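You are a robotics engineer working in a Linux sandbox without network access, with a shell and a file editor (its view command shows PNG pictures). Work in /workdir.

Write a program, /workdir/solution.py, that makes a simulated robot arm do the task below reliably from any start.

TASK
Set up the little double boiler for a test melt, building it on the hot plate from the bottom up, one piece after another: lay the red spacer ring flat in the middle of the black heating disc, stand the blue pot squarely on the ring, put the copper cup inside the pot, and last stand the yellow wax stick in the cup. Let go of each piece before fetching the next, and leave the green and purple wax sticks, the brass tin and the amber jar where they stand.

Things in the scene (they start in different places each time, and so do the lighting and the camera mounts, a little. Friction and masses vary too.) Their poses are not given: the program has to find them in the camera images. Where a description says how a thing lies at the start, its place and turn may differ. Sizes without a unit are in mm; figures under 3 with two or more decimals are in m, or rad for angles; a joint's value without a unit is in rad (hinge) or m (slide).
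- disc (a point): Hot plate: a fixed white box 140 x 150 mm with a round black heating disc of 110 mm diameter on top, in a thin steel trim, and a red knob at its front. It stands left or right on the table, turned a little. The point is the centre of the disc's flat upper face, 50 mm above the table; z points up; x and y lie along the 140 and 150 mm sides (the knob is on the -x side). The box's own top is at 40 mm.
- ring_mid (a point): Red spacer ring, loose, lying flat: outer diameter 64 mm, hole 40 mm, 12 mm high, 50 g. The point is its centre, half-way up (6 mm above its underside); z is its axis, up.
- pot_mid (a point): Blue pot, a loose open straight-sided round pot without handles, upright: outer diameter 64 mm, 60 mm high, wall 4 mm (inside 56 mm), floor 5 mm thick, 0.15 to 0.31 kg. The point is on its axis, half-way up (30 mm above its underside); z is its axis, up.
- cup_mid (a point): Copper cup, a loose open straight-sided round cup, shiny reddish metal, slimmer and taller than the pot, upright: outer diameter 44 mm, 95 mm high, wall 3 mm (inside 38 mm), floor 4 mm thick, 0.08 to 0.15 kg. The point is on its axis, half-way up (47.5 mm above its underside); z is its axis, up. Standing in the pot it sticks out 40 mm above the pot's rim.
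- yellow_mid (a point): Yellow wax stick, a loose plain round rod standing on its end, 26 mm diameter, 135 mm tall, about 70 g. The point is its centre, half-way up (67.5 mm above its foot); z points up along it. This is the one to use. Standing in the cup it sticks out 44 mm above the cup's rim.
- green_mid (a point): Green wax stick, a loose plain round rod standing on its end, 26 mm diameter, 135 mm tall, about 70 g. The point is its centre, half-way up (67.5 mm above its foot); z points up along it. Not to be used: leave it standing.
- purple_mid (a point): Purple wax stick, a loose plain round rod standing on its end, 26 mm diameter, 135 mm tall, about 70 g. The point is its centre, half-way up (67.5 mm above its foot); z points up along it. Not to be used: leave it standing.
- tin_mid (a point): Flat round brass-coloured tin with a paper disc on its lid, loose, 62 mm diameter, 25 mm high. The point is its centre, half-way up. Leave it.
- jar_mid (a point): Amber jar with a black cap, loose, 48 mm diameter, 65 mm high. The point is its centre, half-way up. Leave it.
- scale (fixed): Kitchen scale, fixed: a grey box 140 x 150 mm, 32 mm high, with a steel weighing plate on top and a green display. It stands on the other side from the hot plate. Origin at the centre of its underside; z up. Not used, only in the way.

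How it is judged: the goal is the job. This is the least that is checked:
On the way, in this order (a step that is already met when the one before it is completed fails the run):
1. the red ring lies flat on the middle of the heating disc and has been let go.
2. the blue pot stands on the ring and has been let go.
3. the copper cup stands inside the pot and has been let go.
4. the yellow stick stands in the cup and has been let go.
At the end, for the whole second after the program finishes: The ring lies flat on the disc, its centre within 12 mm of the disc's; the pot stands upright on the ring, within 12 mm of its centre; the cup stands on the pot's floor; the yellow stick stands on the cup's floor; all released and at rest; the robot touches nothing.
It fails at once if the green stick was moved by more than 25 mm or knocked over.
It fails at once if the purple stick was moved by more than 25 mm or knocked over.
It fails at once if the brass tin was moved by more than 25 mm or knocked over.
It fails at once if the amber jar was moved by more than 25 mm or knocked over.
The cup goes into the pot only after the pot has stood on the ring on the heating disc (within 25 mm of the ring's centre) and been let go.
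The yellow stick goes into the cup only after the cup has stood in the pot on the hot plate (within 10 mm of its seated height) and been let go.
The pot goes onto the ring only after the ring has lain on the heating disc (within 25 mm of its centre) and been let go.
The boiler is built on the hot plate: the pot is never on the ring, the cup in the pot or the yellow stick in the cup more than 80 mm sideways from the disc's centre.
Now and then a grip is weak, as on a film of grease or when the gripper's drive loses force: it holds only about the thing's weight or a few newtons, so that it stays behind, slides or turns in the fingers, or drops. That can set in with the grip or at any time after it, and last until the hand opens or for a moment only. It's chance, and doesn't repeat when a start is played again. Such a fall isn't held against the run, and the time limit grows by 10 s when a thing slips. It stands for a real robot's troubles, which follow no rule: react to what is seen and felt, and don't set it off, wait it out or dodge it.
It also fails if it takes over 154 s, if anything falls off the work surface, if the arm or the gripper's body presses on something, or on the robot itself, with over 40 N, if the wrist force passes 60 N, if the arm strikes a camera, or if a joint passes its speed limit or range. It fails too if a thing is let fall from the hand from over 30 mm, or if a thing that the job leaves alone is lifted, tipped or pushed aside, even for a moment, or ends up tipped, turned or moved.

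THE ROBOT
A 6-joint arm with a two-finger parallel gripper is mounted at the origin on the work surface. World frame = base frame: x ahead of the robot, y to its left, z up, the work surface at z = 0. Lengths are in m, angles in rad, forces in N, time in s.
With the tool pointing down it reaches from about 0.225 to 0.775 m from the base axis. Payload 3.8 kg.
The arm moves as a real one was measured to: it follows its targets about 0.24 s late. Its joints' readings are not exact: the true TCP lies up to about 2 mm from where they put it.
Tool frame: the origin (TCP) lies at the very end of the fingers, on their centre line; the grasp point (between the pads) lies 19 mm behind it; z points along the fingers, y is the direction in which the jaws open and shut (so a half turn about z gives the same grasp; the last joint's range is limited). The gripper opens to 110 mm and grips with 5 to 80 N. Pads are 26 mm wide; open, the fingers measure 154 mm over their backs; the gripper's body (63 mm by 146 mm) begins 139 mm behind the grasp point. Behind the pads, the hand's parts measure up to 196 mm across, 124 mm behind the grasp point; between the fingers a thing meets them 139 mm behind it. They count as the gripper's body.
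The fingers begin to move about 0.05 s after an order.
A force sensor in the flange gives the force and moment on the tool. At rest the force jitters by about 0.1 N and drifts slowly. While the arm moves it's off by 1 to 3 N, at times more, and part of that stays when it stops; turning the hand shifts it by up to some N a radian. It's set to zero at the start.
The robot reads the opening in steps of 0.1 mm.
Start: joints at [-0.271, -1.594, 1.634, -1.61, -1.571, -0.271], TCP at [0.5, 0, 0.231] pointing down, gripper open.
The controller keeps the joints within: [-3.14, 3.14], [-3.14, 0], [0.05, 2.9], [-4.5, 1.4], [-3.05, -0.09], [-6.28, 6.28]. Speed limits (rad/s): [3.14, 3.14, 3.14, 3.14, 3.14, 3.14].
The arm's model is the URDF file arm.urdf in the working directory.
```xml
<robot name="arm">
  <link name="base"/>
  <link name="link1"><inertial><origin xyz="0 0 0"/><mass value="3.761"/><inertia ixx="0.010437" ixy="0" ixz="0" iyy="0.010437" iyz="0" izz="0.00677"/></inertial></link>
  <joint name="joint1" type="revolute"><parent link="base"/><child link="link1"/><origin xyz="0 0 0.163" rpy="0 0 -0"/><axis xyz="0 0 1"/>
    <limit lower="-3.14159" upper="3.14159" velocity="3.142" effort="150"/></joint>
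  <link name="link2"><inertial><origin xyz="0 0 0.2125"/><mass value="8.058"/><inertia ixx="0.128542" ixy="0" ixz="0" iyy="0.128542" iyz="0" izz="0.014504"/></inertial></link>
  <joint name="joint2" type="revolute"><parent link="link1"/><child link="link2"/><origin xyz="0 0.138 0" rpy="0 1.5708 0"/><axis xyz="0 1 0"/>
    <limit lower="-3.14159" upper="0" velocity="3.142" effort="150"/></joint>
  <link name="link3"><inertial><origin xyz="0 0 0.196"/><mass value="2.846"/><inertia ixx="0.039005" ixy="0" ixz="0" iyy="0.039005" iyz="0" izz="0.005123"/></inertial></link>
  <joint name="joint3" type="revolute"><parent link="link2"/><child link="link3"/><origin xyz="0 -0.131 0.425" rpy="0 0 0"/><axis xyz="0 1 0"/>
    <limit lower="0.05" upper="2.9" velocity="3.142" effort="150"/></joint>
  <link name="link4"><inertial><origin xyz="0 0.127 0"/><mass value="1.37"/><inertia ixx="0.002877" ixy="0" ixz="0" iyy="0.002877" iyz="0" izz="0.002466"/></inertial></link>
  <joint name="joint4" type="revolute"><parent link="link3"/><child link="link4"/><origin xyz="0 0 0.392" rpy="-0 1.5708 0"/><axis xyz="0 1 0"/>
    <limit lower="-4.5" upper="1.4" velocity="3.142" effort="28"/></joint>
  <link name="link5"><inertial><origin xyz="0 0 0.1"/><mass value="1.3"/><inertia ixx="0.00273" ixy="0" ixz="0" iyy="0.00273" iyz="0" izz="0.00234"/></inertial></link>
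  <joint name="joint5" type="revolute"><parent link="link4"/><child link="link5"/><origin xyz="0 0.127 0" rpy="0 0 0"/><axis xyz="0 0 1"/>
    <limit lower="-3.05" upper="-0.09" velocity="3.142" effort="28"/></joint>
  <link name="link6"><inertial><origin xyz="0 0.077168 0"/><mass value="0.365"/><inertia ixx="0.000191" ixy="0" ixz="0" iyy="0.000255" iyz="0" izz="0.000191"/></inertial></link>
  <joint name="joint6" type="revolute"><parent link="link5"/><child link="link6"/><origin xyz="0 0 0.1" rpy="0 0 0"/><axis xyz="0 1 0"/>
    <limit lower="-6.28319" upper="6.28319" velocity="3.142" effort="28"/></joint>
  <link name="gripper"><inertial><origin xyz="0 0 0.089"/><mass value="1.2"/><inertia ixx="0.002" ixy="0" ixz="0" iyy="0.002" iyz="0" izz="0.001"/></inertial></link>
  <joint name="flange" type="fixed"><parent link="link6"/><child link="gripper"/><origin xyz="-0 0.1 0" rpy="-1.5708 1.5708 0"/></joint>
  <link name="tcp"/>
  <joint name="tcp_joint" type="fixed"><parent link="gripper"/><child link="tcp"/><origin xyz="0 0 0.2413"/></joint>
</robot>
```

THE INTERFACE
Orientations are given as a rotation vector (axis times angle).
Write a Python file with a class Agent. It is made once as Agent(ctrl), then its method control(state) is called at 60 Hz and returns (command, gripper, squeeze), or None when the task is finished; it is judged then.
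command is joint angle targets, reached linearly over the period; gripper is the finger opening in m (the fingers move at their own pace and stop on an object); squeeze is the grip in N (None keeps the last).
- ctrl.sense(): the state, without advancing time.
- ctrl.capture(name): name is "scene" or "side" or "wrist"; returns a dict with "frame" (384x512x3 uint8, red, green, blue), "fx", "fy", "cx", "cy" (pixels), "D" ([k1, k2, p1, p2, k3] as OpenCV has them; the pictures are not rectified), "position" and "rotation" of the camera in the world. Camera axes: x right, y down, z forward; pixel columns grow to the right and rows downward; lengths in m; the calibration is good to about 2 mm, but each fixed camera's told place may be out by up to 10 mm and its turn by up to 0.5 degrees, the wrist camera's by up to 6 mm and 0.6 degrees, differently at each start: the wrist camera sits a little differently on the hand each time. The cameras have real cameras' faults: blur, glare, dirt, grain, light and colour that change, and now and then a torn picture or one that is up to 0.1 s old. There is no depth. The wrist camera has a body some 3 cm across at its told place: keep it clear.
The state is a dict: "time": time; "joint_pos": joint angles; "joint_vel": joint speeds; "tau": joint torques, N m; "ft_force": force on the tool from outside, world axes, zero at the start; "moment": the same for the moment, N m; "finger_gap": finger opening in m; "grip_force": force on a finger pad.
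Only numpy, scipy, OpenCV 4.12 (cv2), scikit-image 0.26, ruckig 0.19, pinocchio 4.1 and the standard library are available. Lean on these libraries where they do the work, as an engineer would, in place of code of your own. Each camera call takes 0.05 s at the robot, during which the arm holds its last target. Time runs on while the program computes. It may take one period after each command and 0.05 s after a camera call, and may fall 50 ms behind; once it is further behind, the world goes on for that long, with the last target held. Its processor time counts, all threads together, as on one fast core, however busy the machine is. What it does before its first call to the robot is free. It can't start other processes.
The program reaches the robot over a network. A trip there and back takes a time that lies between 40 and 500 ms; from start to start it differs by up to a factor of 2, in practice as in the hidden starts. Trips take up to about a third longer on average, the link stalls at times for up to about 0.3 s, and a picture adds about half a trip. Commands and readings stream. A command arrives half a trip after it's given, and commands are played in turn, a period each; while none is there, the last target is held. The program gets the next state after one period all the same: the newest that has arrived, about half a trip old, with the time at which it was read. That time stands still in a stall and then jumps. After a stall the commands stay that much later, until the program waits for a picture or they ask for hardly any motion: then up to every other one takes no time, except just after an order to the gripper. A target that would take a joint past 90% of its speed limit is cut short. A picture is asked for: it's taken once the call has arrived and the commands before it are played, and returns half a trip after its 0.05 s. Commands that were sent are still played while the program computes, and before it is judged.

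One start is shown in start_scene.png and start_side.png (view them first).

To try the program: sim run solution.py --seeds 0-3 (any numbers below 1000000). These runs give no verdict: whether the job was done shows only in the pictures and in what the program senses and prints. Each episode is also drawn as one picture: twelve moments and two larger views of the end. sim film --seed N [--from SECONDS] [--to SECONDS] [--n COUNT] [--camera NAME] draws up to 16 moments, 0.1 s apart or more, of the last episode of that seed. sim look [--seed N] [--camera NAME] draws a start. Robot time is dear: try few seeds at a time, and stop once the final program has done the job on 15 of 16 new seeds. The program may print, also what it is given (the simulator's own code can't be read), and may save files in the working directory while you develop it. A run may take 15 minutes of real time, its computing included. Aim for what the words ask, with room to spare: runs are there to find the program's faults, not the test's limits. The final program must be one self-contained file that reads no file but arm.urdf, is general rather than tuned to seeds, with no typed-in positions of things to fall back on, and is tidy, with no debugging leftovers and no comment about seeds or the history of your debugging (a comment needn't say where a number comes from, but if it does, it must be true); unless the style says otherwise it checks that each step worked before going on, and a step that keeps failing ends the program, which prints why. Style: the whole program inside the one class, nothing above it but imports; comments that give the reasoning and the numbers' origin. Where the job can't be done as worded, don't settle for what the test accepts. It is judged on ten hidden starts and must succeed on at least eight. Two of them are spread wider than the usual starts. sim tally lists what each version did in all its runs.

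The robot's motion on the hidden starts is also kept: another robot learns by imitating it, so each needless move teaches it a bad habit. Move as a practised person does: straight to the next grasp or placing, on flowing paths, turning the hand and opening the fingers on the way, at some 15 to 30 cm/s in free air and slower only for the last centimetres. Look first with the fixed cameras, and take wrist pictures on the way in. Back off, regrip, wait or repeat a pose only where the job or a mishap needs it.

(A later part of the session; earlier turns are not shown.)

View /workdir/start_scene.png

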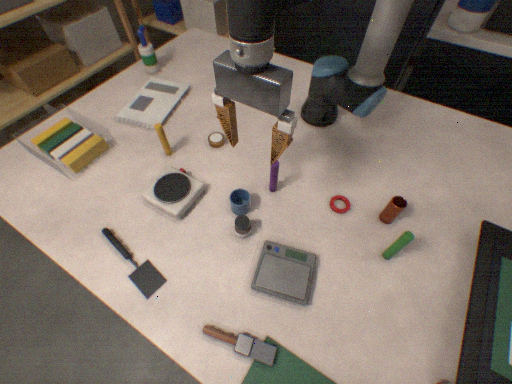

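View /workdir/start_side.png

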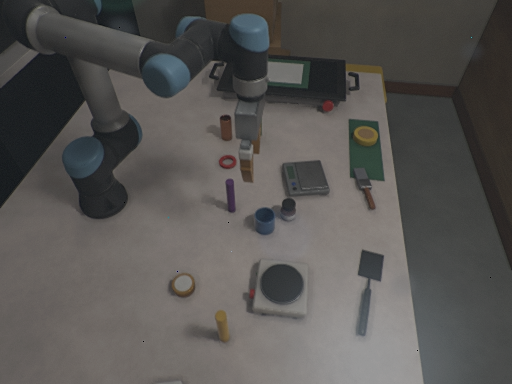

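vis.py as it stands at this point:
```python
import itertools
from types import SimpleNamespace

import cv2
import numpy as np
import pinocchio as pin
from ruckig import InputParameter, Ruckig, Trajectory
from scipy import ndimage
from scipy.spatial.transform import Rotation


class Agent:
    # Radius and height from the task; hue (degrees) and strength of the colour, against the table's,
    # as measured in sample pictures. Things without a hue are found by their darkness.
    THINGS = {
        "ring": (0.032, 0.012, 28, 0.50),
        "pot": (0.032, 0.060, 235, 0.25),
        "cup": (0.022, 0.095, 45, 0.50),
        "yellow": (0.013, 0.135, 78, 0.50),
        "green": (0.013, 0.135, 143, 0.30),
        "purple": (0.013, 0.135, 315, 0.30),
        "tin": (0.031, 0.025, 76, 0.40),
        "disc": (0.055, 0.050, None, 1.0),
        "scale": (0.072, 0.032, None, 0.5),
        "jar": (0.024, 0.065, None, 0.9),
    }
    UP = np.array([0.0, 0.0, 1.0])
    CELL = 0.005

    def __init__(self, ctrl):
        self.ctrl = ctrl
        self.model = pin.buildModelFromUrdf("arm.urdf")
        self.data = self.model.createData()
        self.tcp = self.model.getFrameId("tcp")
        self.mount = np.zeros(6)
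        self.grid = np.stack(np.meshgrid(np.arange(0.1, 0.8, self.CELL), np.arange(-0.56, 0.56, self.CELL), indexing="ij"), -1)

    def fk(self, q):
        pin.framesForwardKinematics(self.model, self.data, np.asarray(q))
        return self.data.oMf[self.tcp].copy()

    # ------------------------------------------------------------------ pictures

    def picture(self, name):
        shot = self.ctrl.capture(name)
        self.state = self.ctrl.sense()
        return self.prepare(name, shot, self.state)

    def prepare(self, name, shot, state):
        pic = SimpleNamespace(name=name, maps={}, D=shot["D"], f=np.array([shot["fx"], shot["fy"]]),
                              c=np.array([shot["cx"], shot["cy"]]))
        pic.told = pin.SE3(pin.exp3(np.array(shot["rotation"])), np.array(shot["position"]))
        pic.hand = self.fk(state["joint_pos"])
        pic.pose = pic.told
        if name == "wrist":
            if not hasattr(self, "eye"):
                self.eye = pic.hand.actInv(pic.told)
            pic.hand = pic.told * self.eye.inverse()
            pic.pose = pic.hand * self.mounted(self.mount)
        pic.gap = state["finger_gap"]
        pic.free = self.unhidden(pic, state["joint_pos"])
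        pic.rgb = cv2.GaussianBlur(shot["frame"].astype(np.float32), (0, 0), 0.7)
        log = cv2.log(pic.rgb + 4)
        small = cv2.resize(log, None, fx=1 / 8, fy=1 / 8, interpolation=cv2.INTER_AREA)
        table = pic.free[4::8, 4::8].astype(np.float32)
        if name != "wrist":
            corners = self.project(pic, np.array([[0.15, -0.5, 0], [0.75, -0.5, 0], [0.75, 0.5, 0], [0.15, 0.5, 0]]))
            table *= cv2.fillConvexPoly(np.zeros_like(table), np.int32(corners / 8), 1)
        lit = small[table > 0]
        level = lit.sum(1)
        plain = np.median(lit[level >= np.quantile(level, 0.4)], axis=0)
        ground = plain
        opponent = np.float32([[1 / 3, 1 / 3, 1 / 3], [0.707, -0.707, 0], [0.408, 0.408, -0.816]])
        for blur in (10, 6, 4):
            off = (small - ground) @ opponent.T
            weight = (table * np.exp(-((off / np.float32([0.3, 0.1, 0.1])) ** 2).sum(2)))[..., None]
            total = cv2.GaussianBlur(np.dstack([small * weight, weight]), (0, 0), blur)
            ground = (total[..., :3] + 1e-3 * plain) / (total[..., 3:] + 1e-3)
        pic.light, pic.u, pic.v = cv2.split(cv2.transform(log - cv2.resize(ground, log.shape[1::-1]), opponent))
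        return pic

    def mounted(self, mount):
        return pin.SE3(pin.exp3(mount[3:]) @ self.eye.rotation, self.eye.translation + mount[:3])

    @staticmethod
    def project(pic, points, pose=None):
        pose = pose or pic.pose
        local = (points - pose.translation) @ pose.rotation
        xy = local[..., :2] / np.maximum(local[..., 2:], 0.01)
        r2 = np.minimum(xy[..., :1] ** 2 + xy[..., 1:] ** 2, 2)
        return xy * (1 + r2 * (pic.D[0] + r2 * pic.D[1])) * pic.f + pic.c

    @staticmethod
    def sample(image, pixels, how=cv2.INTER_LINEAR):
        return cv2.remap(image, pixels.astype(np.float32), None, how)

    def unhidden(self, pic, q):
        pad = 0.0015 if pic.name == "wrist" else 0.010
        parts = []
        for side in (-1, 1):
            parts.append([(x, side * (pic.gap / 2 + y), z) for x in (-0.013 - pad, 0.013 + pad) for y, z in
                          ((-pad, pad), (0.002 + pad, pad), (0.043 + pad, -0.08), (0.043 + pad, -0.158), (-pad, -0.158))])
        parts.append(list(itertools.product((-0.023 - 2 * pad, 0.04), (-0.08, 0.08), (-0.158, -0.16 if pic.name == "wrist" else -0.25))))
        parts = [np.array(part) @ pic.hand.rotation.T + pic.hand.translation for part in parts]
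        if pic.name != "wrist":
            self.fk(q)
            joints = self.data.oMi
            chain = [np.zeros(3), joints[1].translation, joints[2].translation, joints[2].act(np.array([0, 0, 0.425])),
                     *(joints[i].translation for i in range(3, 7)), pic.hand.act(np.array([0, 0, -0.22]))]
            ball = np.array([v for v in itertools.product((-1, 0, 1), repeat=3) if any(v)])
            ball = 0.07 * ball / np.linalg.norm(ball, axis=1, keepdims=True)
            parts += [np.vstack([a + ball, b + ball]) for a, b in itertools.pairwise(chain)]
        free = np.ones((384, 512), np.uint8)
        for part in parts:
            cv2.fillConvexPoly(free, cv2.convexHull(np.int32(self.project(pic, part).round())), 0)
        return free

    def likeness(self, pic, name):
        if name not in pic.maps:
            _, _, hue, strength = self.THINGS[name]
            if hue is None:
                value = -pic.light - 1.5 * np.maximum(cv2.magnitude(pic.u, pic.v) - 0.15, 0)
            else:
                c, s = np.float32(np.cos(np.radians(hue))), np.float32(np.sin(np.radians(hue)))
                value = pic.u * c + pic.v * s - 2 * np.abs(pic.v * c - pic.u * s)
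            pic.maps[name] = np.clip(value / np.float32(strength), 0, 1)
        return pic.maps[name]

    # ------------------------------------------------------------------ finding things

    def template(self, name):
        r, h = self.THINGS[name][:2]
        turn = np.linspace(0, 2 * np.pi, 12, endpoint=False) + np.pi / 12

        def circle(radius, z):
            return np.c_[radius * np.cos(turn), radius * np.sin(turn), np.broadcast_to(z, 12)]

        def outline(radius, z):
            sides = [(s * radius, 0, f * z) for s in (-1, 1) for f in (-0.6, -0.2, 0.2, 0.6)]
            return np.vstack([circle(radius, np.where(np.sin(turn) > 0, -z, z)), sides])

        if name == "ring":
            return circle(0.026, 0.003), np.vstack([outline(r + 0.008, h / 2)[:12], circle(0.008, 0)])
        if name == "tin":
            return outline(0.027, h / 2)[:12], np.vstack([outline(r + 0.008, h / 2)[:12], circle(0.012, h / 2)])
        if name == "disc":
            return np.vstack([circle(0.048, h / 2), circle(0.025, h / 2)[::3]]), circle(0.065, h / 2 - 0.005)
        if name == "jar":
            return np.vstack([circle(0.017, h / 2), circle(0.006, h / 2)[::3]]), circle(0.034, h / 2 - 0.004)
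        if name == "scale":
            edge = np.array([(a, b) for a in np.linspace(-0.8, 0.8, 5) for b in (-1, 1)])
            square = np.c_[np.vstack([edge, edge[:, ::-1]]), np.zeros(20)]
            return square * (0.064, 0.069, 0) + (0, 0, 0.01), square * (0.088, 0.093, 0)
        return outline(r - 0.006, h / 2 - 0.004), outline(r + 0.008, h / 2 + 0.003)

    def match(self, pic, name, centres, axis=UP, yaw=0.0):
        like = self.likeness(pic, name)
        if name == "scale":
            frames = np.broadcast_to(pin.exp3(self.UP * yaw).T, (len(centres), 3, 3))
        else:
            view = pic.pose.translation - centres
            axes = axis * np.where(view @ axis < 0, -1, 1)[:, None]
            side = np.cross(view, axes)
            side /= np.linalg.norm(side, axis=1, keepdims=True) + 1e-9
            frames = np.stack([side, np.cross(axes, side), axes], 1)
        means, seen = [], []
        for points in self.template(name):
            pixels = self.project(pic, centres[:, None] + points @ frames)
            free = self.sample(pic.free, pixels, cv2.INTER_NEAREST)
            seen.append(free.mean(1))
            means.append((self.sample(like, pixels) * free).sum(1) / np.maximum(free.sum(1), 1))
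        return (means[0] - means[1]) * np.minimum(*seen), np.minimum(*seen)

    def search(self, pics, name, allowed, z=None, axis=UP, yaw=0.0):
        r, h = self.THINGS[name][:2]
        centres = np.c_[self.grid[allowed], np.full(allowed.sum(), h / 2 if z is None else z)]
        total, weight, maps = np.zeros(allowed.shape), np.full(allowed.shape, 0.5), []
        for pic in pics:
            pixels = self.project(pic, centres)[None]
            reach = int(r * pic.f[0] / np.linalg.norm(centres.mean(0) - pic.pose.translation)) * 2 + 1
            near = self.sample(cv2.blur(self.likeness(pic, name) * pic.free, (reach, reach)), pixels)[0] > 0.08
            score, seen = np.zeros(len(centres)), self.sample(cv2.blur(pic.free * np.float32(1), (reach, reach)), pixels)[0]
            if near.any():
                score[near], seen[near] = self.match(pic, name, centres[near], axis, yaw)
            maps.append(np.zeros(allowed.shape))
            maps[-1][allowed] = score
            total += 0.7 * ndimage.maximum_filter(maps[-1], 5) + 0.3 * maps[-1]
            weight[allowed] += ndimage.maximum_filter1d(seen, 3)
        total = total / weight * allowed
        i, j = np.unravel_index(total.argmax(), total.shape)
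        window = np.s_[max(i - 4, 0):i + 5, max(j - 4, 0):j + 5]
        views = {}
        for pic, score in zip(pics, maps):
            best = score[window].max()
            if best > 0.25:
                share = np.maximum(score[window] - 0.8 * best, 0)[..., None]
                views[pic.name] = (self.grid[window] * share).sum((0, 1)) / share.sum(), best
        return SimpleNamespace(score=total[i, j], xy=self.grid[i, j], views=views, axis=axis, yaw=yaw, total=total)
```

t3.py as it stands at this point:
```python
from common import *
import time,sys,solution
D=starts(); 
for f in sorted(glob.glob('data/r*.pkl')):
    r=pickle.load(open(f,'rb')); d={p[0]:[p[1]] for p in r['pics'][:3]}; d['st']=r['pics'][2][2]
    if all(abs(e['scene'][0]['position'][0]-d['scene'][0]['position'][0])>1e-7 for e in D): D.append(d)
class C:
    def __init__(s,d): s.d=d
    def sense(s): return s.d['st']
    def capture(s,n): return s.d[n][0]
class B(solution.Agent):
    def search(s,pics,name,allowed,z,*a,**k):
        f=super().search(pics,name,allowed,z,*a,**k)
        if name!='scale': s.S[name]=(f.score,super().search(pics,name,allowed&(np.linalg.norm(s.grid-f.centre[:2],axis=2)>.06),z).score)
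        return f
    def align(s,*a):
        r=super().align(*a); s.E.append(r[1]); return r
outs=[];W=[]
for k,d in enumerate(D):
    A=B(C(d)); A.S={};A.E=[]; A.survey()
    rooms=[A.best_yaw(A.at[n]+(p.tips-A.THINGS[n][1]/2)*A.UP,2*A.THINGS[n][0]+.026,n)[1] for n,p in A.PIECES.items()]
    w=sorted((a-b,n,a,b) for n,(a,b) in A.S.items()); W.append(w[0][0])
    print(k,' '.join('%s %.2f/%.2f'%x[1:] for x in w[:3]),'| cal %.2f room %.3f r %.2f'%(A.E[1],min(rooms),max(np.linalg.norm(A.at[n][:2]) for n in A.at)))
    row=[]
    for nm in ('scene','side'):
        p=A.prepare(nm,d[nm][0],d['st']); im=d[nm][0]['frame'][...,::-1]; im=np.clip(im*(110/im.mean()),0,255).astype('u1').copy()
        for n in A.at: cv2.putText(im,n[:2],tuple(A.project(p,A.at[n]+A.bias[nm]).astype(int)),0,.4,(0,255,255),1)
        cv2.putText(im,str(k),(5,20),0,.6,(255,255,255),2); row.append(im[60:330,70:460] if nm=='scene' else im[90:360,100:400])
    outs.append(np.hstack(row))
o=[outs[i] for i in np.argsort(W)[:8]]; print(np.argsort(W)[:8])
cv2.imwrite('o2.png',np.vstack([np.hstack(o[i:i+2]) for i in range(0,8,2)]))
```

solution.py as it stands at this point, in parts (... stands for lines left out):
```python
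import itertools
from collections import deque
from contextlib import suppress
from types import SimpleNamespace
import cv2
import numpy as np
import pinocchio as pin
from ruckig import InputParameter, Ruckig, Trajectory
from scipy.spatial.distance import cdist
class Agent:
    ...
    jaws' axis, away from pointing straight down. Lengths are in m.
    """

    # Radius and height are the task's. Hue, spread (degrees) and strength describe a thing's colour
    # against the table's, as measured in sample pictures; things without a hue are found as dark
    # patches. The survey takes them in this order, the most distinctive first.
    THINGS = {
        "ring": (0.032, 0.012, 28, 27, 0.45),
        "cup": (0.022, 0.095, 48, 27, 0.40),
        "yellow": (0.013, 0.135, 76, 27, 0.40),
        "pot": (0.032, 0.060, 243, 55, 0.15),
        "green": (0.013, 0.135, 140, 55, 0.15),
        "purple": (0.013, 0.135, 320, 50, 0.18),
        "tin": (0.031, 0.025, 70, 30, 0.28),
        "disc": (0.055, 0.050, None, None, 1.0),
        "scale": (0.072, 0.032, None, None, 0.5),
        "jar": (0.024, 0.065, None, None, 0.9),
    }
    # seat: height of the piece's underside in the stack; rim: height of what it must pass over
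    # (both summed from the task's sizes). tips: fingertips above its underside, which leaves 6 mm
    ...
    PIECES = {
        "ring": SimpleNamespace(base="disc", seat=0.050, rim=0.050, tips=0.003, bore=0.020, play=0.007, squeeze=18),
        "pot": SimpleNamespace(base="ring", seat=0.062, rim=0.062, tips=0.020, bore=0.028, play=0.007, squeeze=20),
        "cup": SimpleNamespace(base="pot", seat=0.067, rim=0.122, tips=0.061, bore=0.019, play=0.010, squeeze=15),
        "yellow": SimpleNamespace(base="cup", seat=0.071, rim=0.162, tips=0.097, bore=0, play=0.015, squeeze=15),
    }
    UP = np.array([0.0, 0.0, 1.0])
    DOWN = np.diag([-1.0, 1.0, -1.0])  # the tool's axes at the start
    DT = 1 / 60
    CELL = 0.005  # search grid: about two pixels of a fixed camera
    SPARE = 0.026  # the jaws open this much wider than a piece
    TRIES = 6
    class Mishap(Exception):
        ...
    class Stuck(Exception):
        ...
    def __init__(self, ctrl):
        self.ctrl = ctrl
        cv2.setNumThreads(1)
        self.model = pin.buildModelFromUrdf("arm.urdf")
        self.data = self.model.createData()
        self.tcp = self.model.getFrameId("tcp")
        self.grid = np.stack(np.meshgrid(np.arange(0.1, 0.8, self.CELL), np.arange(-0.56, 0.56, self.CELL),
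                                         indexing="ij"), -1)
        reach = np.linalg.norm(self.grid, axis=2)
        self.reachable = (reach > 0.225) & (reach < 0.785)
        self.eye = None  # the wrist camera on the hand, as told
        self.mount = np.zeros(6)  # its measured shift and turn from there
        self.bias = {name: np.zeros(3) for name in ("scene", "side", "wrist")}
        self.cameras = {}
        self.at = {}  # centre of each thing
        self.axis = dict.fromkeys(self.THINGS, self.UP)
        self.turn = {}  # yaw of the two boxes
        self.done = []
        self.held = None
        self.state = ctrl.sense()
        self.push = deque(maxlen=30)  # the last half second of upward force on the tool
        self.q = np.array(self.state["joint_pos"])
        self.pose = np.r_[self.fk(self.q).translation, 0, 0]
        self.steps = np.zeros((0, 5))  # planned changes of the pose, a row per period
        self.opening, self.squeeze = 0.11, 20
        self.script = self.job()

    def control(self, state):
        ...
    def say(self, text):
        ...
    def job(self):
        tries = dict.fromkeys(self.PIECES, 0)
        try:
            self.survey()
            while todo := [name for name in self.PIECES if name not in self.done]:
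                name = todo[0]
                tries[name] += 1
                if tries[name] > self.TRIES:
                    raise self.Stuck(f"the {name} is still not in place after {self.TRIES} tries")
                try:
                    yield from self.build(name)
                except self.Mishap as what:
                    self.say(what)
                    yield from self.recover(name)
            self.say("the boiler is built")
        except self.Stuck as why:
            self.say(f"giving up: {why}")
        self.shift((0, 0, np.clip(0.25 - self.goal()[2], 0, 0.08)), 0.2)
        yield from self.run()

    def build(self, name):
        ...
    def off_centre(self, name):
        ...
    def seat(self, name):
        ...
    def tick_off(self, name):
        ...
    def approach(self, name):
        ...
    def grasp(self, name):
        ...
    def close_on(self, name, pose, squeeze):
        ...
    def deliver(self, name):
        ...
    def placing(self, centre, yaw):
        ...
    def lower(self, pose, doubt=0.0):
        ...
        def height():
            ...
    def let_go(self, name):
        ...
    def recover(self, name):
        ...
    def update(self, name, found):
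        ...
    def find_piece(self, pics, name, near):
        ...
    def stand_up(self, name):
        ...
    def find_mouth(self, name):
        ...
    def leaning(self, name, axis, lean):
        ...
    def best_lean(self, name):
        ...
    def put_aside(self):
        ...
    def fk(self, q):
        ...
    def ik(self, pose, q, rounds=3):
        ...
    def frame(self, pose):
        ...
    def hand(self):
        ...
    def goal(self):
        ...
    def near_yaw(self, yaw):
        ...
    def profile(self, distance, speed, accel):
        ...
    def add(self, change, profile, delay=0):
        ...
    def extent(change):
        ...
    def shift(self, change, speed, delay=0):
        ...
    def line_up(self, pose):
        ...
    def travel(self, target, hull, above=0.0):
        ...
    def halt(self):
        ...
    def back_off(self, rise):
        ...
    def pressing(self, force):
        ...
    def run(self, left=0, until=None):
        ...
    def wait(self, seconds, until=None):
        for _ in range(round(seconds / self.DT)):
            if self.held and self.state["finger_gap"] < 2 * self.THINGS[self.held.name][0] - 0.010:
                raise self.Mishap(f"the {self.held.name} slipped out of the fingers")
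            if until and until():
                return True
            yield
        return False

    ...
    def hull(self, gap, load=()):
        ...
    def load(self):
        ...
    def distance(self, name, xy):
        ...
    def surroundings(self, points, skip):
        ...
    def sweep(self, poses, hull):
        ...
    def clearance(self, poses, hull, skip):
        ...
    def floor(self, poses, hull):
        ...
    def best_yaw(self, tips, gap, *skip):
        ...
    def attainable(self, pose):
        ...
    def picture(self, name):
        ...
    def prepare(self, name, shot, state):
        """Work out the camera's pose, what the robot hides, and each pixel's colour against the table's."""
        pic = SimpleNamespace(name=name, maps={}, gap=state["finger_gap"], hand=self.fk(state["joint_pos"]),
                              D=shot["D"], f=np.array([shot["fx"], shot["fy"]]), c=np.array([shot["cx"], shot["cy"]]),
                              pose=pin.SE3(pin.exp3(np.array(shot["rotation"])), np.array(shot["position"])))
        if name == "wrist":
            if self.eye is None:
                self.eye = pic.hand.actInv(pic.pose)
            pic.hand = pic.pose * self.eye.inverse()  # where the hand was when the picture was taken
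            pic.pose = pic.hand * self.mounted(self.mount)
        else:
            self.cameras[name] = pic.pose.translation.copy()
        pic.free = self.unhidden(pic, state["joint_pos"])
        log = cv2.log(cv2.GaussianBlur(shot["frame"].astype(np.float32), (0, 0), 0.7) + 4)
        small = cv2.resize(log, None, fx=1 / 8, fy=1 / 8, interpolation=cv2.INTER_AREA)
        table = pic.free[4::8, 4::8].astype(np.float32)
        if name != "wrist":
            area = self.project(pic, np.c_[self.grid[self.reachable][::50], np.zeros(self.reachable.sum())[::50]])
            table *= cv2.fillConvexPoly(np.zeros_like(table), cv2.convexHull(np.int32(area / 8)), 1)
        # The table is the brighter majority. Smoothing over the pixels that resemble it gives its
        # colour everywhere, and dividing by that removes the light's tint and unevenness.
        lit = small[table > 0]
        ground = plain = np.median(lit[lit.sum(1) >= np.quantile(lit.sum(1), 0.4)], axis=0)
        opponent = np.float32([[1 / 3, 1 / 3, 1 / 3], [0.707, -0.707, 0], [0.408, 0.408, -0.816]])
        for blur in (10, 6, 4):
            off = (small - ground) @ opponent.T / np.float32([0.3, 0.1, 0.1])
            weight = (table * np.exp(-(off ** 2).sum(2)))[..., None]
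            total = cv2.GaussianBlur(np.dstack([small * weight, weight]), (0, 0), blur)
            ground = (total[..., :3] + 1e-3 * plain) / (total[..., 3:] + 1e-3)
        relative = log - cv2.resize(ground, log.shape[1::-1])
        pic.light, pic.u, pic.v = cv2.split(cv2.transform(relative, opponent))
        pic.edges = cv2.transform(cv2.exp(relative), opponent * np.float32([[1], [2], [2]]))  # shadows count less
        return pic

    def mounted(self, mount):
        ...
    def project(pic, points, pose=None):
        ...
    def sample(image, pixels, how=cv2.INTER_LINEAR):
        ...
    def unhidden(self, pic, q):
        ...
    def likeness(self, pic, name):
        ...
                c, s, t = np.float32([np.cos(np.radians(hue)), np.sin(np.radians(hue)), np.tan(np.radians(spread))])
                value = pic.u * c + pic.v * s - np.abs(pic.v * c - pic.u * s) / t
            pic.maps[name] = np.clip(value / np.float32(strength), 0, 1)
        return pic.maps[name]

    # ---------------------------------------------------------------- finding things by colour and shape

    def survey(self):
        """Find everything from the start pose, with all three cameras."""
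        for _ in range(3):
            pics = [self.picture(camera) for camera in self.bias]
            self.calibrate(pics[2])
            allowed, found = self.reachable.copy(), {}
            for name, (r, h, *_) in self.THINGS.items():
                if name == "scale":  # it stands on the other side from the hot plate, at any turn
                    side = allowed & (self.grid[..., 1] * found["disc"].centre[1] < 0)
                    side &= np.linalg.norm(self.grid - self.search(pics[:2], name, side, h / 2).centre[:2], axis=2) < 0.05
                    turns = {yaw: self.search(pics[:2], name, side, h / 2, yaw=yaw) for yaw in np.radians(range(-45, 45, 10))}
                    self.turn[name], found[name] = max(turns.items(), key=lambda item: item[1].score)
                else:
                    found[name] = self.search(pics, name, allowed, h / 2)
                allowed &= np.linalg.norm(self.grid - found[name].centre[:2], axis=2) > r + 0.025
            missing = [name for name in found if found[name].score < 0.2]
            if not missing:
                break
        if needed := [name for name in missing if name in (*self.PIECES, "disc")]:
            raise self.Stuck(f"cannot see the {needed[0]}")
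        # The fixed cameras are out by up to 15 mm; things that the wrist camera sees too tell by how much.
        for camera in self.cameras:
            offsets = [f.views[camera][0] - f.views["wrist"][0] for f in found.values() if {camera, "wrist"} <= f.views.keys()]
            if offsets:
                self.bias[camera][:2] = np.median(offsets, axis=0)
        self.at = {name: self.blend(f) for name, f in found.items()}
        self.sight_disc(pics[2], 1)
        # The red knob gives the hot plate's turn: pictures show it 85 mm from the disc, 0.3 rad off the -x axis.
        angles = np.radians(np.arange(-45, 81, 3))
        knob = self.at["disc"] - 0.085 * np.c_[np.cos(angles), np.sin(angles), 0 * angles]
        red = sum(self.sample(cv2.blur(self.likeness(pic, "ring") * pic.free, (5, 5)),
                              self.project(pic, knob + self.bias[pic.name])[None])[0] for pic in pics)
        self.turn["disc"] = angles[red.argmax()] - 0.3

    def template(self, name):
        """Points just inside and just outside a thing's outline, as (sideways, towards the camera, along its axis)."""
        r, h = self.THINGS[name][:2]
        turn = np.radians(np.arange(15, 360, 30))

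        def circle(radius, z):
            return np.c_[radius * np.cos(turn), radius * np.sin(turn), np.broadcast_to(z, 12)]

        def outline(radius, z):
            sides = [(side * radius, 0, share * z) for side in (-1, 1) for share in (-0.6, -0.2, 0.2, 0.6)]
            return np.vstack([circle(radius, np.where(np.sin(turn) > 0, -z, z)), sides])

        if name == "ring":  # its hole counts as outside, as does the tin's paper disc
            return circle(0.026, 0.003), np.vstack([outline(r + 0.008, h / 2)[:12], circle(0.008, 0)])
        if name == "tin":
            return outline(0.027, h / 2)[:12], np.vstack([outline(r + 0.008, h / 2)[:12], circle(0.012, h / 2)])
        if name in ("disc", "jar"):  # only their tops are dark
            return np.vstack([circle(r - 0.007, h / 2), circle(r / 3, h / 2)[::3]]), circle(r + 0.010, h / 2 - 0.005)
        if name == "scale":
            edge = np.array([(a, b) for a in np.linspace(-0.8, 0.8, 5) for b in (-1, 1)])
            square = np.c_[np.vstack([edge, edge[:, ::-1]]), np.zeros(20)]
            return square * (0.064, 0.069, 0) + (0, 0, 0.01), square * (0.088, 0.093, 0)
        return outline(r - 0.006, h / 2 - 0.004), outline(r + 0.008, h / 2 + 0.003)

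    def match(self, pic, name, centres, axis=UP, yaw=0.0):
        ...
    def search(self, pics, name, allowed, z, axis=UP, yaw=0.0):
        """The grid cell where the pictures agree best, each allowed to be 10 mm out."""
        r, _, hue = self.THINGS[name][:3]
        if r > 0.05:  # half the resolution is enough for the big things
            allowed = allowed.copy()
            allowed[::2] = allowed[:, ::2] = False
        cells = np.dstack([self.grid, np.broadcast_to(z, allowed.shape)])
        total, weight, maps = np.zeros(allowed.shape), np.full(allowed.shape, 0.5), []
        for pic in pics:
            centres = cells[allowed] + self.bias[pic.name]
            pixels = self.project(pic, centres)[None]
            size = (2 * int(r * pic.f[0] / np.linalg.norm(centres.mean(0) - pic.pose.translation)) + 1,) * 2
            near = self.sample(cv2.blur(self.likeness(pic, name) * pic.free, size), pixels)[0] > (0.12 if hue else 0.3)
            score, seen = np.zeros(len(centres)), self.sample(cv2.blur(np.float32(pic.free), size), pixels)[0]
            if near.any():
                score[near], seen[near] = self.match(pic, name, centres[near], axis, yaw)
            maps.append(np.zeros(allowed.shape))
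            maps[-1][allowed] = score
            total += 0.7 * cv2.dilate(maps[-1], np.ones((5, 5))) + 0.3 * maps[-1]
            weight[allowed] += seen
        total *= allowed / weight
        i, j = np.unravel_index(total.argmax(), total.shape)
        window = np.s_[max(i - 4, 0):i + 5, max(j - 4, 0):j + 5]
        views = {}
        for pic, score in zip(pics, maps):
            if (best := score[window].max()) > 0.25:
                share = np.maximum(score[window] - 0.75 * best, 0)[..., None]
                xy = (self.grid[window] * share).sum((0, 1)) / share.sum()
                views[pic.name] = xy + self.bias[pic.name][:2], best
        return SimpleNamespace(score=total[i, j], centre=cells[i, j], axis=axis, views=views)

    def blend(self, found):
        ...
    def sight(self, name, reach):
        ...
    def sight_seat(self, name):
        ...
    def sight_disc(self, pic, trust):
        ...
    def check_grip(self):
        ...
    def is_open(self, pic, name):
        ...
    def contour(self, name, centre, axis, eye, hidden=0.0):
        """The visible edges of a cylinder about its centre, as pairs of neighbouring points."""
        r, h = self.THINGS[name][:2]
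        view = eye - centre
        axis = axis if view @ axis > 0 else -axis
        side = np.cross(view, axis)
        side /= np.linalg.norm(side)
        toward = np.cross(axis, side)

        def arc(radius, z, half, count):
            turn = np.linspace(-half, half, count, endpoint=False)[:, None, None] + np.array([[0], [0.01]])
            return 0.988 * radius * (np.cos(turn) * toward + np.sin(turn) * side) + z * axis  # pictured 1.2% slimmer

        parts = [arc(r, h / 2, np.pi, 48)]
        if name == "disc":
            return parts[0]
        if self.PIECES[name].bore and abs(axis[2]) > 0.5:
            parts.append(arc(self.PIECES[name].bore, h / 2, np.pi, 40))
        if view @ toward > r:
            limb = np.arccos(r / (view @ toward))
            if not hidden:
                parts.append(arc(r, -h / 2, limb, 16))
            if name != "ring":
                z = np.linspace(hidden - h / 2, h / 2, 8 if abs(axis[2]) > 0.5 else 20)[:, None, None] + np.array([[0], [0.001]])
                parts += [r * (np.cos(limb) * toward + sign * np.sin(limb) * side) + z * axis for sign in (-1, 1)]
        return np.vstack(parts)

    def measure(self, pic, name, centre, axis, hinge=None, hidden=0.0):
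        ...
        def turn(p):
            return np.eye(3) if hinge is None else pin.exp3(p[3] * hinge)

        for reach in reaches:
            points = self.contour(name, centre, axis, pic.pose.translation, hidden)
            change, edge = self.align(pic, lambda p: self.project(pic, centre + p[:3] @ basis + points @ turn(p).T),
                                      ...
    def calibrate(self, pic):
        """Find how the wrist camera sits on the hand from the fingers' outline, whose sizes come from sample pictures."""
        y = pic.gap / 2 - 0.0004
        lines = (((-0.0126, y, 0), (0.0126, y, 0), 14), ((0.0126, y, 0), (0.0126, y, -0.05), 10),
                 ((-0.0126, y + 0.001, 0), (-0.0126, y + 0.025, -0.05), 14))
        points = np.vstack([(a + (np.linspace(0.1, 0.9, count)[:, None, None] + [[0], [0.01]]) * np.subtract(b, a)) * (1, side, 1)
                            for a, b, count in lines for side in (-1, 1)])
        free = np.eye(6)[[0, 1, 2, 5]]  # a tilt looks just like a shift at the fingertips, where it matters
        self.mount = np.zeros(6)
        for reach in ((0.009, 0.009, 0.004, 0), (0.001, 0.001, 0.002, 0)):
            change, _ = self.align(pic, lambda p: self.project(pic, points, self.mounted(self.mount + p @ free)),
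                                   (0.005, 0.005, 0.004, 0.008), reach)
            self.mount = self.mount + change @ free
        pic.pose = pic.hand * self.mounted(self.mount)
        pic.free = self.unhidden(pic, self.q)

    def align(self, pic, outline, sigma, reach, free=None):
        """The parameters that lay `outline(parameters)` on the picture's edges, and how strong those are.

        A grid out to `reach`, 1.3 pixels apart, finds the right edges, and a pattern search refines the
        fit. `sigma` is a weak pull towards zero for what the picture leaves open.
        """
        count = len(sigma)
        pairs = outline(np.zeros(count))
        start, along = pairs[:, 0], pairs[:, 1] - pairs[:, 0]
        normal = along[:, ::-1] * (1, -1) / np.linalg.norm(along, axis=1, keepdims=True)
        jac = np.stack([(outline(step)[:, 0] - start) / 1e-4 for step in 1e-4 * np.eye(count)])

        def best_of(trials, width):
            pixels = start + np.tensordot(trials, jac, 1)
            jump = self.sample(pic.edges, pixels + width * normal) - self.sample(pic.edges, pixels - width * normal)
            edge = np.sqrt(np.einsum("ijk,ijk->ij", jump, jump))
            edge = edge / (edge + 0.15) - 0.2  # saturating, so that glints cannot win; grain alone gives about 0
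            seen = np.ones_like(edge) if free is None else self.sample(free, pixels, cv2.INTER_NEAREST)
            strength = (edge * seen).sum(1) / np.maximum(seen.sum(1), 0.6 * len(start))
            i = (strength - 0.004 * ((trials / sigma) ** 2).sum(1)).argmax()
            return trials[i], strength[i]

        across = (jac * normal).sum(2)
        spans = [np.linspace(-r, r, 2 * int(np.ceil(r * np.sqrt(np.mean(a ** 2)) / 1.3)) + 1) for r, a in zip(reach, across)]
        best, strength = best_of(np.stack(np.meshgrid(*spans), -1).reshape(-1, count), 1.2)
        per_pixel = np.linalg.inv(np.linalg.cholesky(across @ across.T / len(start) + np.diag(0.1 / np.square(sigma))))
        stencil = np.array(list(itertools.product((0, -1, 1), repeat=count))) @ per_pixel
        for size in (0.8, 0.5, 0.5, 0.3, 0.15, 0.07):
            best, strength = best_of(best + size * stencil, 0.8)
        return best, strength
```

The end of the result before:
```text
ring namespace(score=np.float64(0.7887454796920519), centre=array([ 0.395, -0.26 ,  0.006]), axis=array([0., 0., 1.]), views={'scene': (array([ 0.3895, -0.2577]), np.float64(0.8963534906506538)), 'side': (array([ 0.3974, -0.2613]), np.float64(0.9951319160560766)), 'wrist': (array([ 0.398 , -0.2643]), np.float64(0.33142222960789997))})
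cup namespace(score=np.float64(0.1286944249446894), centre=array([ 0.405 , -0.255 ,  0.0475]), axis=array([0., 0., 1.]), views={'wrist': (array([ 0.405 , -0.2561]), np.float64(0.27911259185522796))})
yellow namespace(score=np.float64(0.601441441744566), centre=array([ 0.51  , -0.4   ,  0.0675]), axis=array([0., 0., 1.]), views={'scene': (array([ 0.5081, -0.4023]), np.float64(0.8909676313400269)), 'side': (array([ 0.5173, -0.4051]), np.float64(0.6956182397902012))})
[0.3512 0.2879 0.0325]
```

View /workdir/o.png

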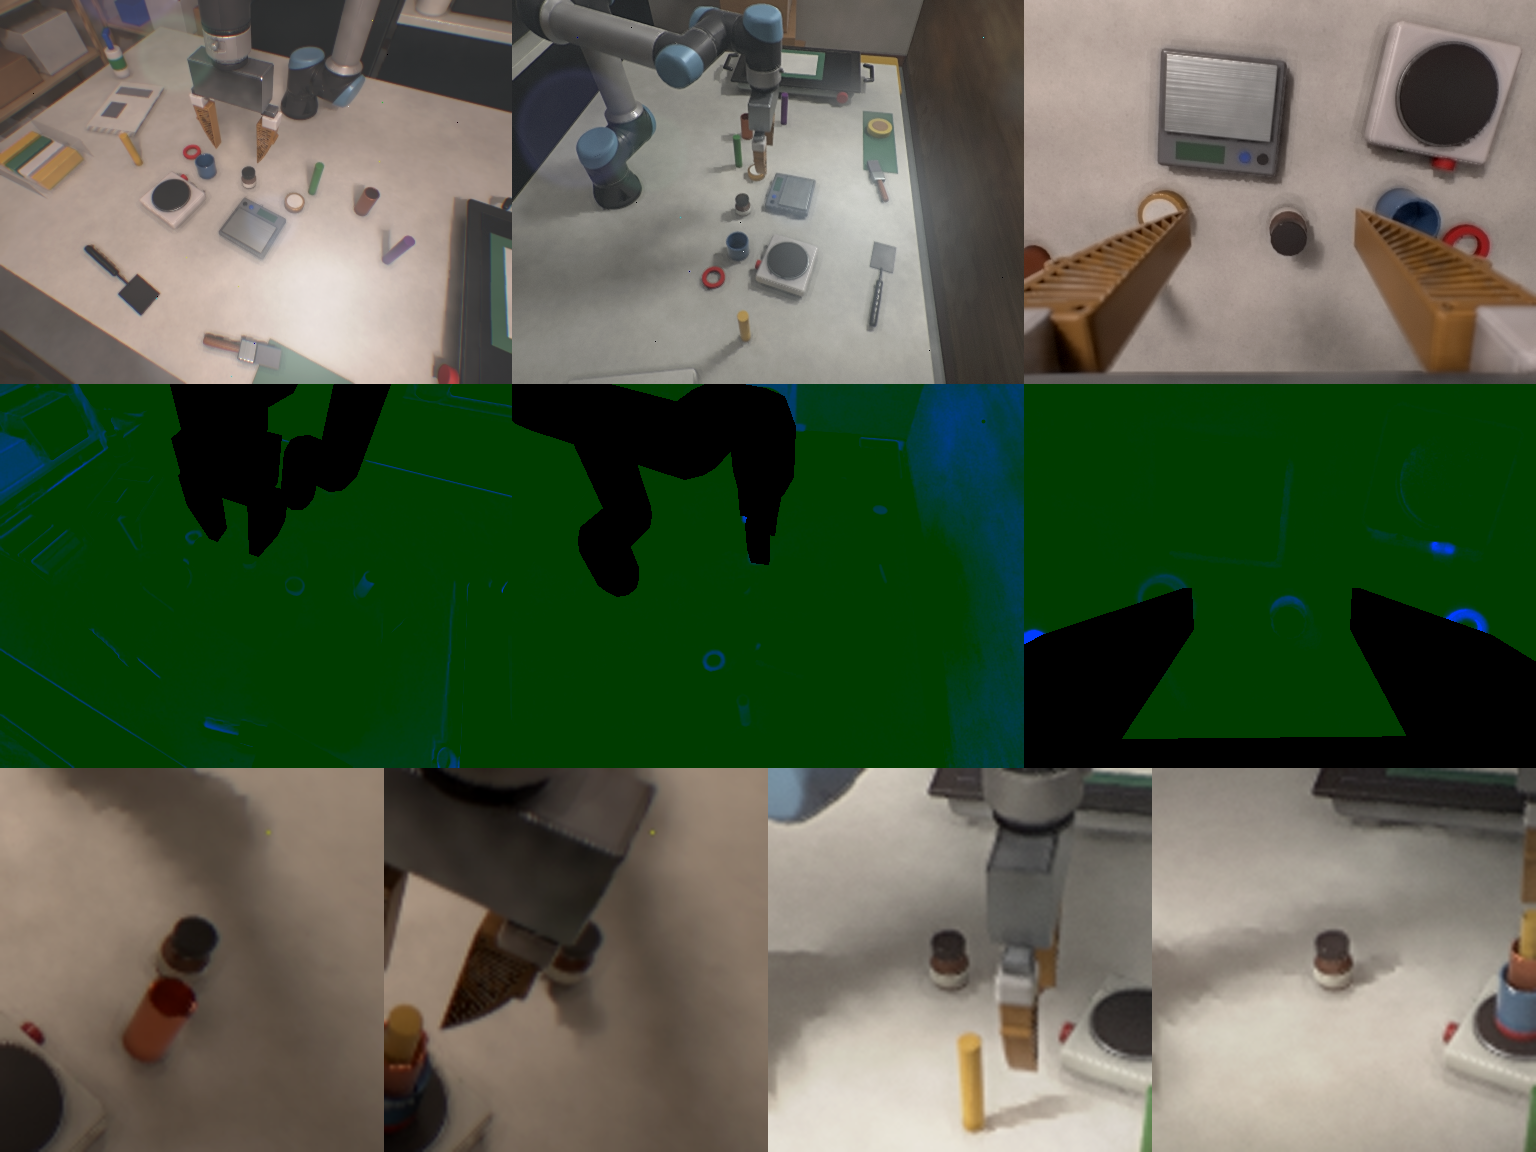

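```bash
cd /workdir; python - <<'E'
s=open('solution.py').read()
def rep(a,b):
    global s
    assert s.count(a)==1,(s.count(a),a)
    s=s.replace(a,b)
def between(a,b,new):
    global s
    i=s.index(a); j=s.index(b,i); s=s[:i]+new+s[j:]
rep("""        log = cv2.log(cv2.GaussianBlur(shot["frame"].astype(np.float32), (0, 0), 0.7) + 4)
""","""        rgb = cv2.GaussianBlur(shot["frame"].astype(np.float32), (0, 0), 0.7)
        if name != "wrist":  # the black arm is always in view, so the darkest pixels show the veil of glare
            rgb = np.maximum(rgb - np.float32(0.7 * np.quantile(rgb[::4, ::4], 0.005, axis=(0, 1))), 0)
        log = cv2.log(rgb + 4)
""")
rep('28, 27, 0.45)','28, 27, 0.35)'); rep('48, 27, 0.40)','48, 30, 0.28)'); rep('76, 27, 0.40)','76, 27, 0.32)'); rep('70, 30, 0.28)','70, 33, 0.22)')
rep("""        if name in ("disc", "jar"):  # only their tops are dark
            return np.vstack([circle(r - 0.007, h / 2), circle(r / 3, h / 2)[::3]]), circle(r + 0.010, h / 2 - 0.005)
""","""        if name == "disc":
            return np.vstack([circle(r - 0.007, h / 2), circle(r / 3, h / 2)[::3]]), circle(r + 0.010, h / 2 - 0.005)
        if name == "jar":  # its cap is the darkest part, and its white label the lightest
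            return np.vstack([circle(r - 0.009, h / 2), circle(r / 4, h / 2)[::3]]), outline(r + 0.006, h / 2)[:12]
""")
between("    def survey(self","        # The fixed cameras are out",'''    def survey(self):
        """Find everything with all three cameras. Only if the hand hides something, move it and look again."""
        pics = []
        for move in (None, (-0.12, 0, 0.08), (0.24, 0, 0)):
            if move:
                self.say(f"no clear view of the {unclear[0]}; looking again")
                self.shift(move, 0.25)
                yield from self.run()
                yield from self.wait(0.3)
            pics += [self.picture(camera) for camera in self.bias]
            for _ in range(2):
                if move or self.calibrate(pics[-1]):
                    break
                pics[-1] = self.picture("wrist")
            found = self.find_all(pics)
            unclear = [name for name in found if found[name].score < self.CLEAR]
            if not unclear:
                break
        for name in (*self.PIECES, "disc"):
            if found[name].score < 0.15:
                raise self.Stuck(f"cannot see the {name}")
''')
rep("""    def template(self""",'''    def find_all(self, pics):
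        allowed, found = self.reachable.copy(), {}
        for name, (r, h, *_) in self.THINGS.items():
            if name == "scale":  # it stands on the other side from the hot plate, at any turn
                side = allowed & (self.grid[..., 1] * found["disc"].centre[1] < 0)
                side &= np.linalg.norm(self.grid - self.search(pics, name, side, h / 2).centre[:2], axis=2) < 0.05
                turns = {yaw: self.search(pics, name, side, h / 2, yaw=yaw) for yaw in np.radians(range(-45, 45, 10))}
                self.turn[name], found[name] = max(turns.items(), key=lambda item: item[1].score)
            else:
                found[name] = self.search(pics, name, allowed, h / 2)
            if found[name].score > self.CLEAR:
                allowed &= np.linalg.norm(self.grid - found[name].centre[:2], axis=2) > r + 0.025
        return found

    def template(self''')
rep("    TRIES = 6\n","    CLEAR = 0.3  # in sample starts, things in view scored above this and wrong places mostly below\n    TRIES = 6\n")
rep("            self.survey()\n","            yield from self.survey()\n")
rep("if (best := score[window].max()) > 0.25:","if (best := score[window].max()) > views.get(pic.name, (None, 0.25))[1]:")
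rep("change, _ = self.align(","change, edge = self.align(")
rep("""        pic.free = self.unhidden(pic, self.q)
""","""        pic.free = self.unhidden(pic, self.q)
        return edge > 0.22  # sound pictures gave 0.3 and more
""")
rep("self.sight_disc(pics[2], 1)","self.sight_disc(pics[-1], 1)")
rep("np.arange(0.1, 0.8, self.CELL)","np.arange(0.05, 0.8, self.CELL)")
rep("""            if self.held and self.state["finger_gap"] < 2 * self.THINGS[self.held.name][0] - 0.010:
""","""            if self.held and self.state["finger_gap"] < 0.008:  # the fingers have closed on nothing
""")
open('solution.py','w').write(s)
s=open('t3.py').read()
s=s.replace("A.survey()","A.CLEAR=0.1; list(A.survey())").replace("    row=[]\n","""    for n,f in A.F.items():
        if n!='scale': 
            for c,(xy,sc) in f.views.items(): ERR.setdefault(n,[]).append(np.linalg.norm(xy-A.bias[c][:2]-A.at[n][:2]))
            SC.setdefault(n,[]).append(A.S[n])
    row=[]
""").replace("outs=[];","ERR={};SC={};outs=[];").replace("    def align(s","    def find_all(s,p):\n        s.F=super().find_all(p); return s.F\n    def align(s")
s=s.replace("    print(k,' '","    if w[0][0]<.25: print(k,' '")
s+="for n in ERR: print(n,'err',(np.quantile(ERR[n],[.5,.9,1])*1e3).round(1),'true',np.quantile(np.array(SC[n])[:,0],[0,.1,.5]).round(2),'false',np.quantile(np.array(SC[n])[:,1],[.5,.9,1]).round(2))\nprint(len(D))"
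open('t3.py','w').write(s)
E
python t3.py
```

View /workdir/o2.png

```text
1 green 0.35/0.18 jar 0.55/0.32 tin 0.54/0.12 | cal 0.32 room 0.024 r 0.64
2 purple 0.33/0.10 jar 0.67/0.40 disc 0.41/0.13 | cal 0.34 room 0.042 r 0.72
4 jar 0.60/0.38 tin 0.60/0.20 green 0.60/0.12 | cal 0.36 room 0.029 r 0.70
5 jar 0.64/0.46 purple 0.53/0.11 disc 0.68/0.24 | cal 0.43 room 0.033 r 0.72
8 jar 0.52/0.38 tin 0.45/0.14 pot 0.55/0.14 | cal 0.43 room 0.052 r 0.64
9 jar 0.49/0.40 tin 0.33/0.12 pot 0.64/0.19 | cal 0.35 room 0.033 r 0.65
10 jar 0.48/0.39 green 0.32/0.07 pot 0.65/0.16 | cal 0.32 room 0.033 r 0.67
11 jar 0.55/0.41 tin 0.49/0.13 disc 0.65/0.21 | cal 0.45 room 0.034 r 0.64
13 jar 0.69/0.47 green 0.52/0.17 purple 0.54/0.15 | cal 0.42 room 0.027 r 0.66
14 tin 0.26/0.13 jar 0.67/0.37 green 0.57/0.25 | cal 0.41 room 0.025 r 0.67
22 jar 0.52/0.42 tin 0.50/0.17 purple 0.61/0.26 | cal 0.40 room 0.030 r 0.70
24 pot 0.38/0.15 jar 0.52/0.27 green 0.66/0.16 | cal 0.35 room 0.026 r 0.68
29 green 0.48/0.27 tin 0.52/0.13 yellow 0.73/0.31 | cal 0.34 room 0.025 r 0.70
30 jar 0.55/0.39 green 0.62/0.24 ring 0.50/0.07 | cal 0.34 room 0.051 r 0.70
31 jar 0.54/0.30 tin 0.45/0.18 green 0.49/0.16 | cal 0.31 room 0.024 r 0.71
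32 jar 0.42/0.25 tin 0.49/0.11 purple 0.71/0.27 | cal 0.41 room 0.027 r 0.67
35 cup 0.28/0.16 tin 0.33/0.13 purple 0.49/0.22 | cal 0.37 room 0.027 r 0.67
37 jar 0.45/0.43 tin 0.55/0.13 green 0.62/0.18 | cal 0.40 room 0.033 r 0.70
43 jar 0.62/0.40 tin 0.60/0.14 disc 0.61/0.14 | cal 0.43 room 0.029 r 0.68
44 jar 0.32/0.27 disc 0.46/0.20 tin 0.39/0.12 | cal 0.36 room 0.029 r 0.67
[37 44  9 10 22 35 14 11]
ring err [1.5 4.  9.8] true [0.49 0.65 0.75] false [0.1  0.17 0.21]
cup err [1.7 5.3 9.1] true [0.28 0.64 0.73] false [0.15 0.23 0.3 ]
yellow err [ 1.5  4.9 11.9] true [0.55 0.66 0.76] false [0.19 0.24 0.31]
pot err [ 2.2  7.7 18. ] true [0.38 0.55 0.71] false [0.16 0.2  0.23]
green err [ 1.7  5.3 34.3] true [0.32 0.48 0.66] false [0.17 0.26 0.28]
purple err [ 1.9  5.2 12.9] true [0.33 0.53 0.69] false [0.16 0.25 0.33]
tin err [ 2.1  5.5 12.2] true [0.26 0.4  0.54] false [0.13 0.16 0.2 ]
disc err [2.3 4.7 9.5] true [0.41 0.55 0.7 ] false [0.18 0.22 0.25]
jar err [ 4.8 13.2 25.8] true [0.32 0.5  0.64] false [0.29 0.41 0.47]
45
```

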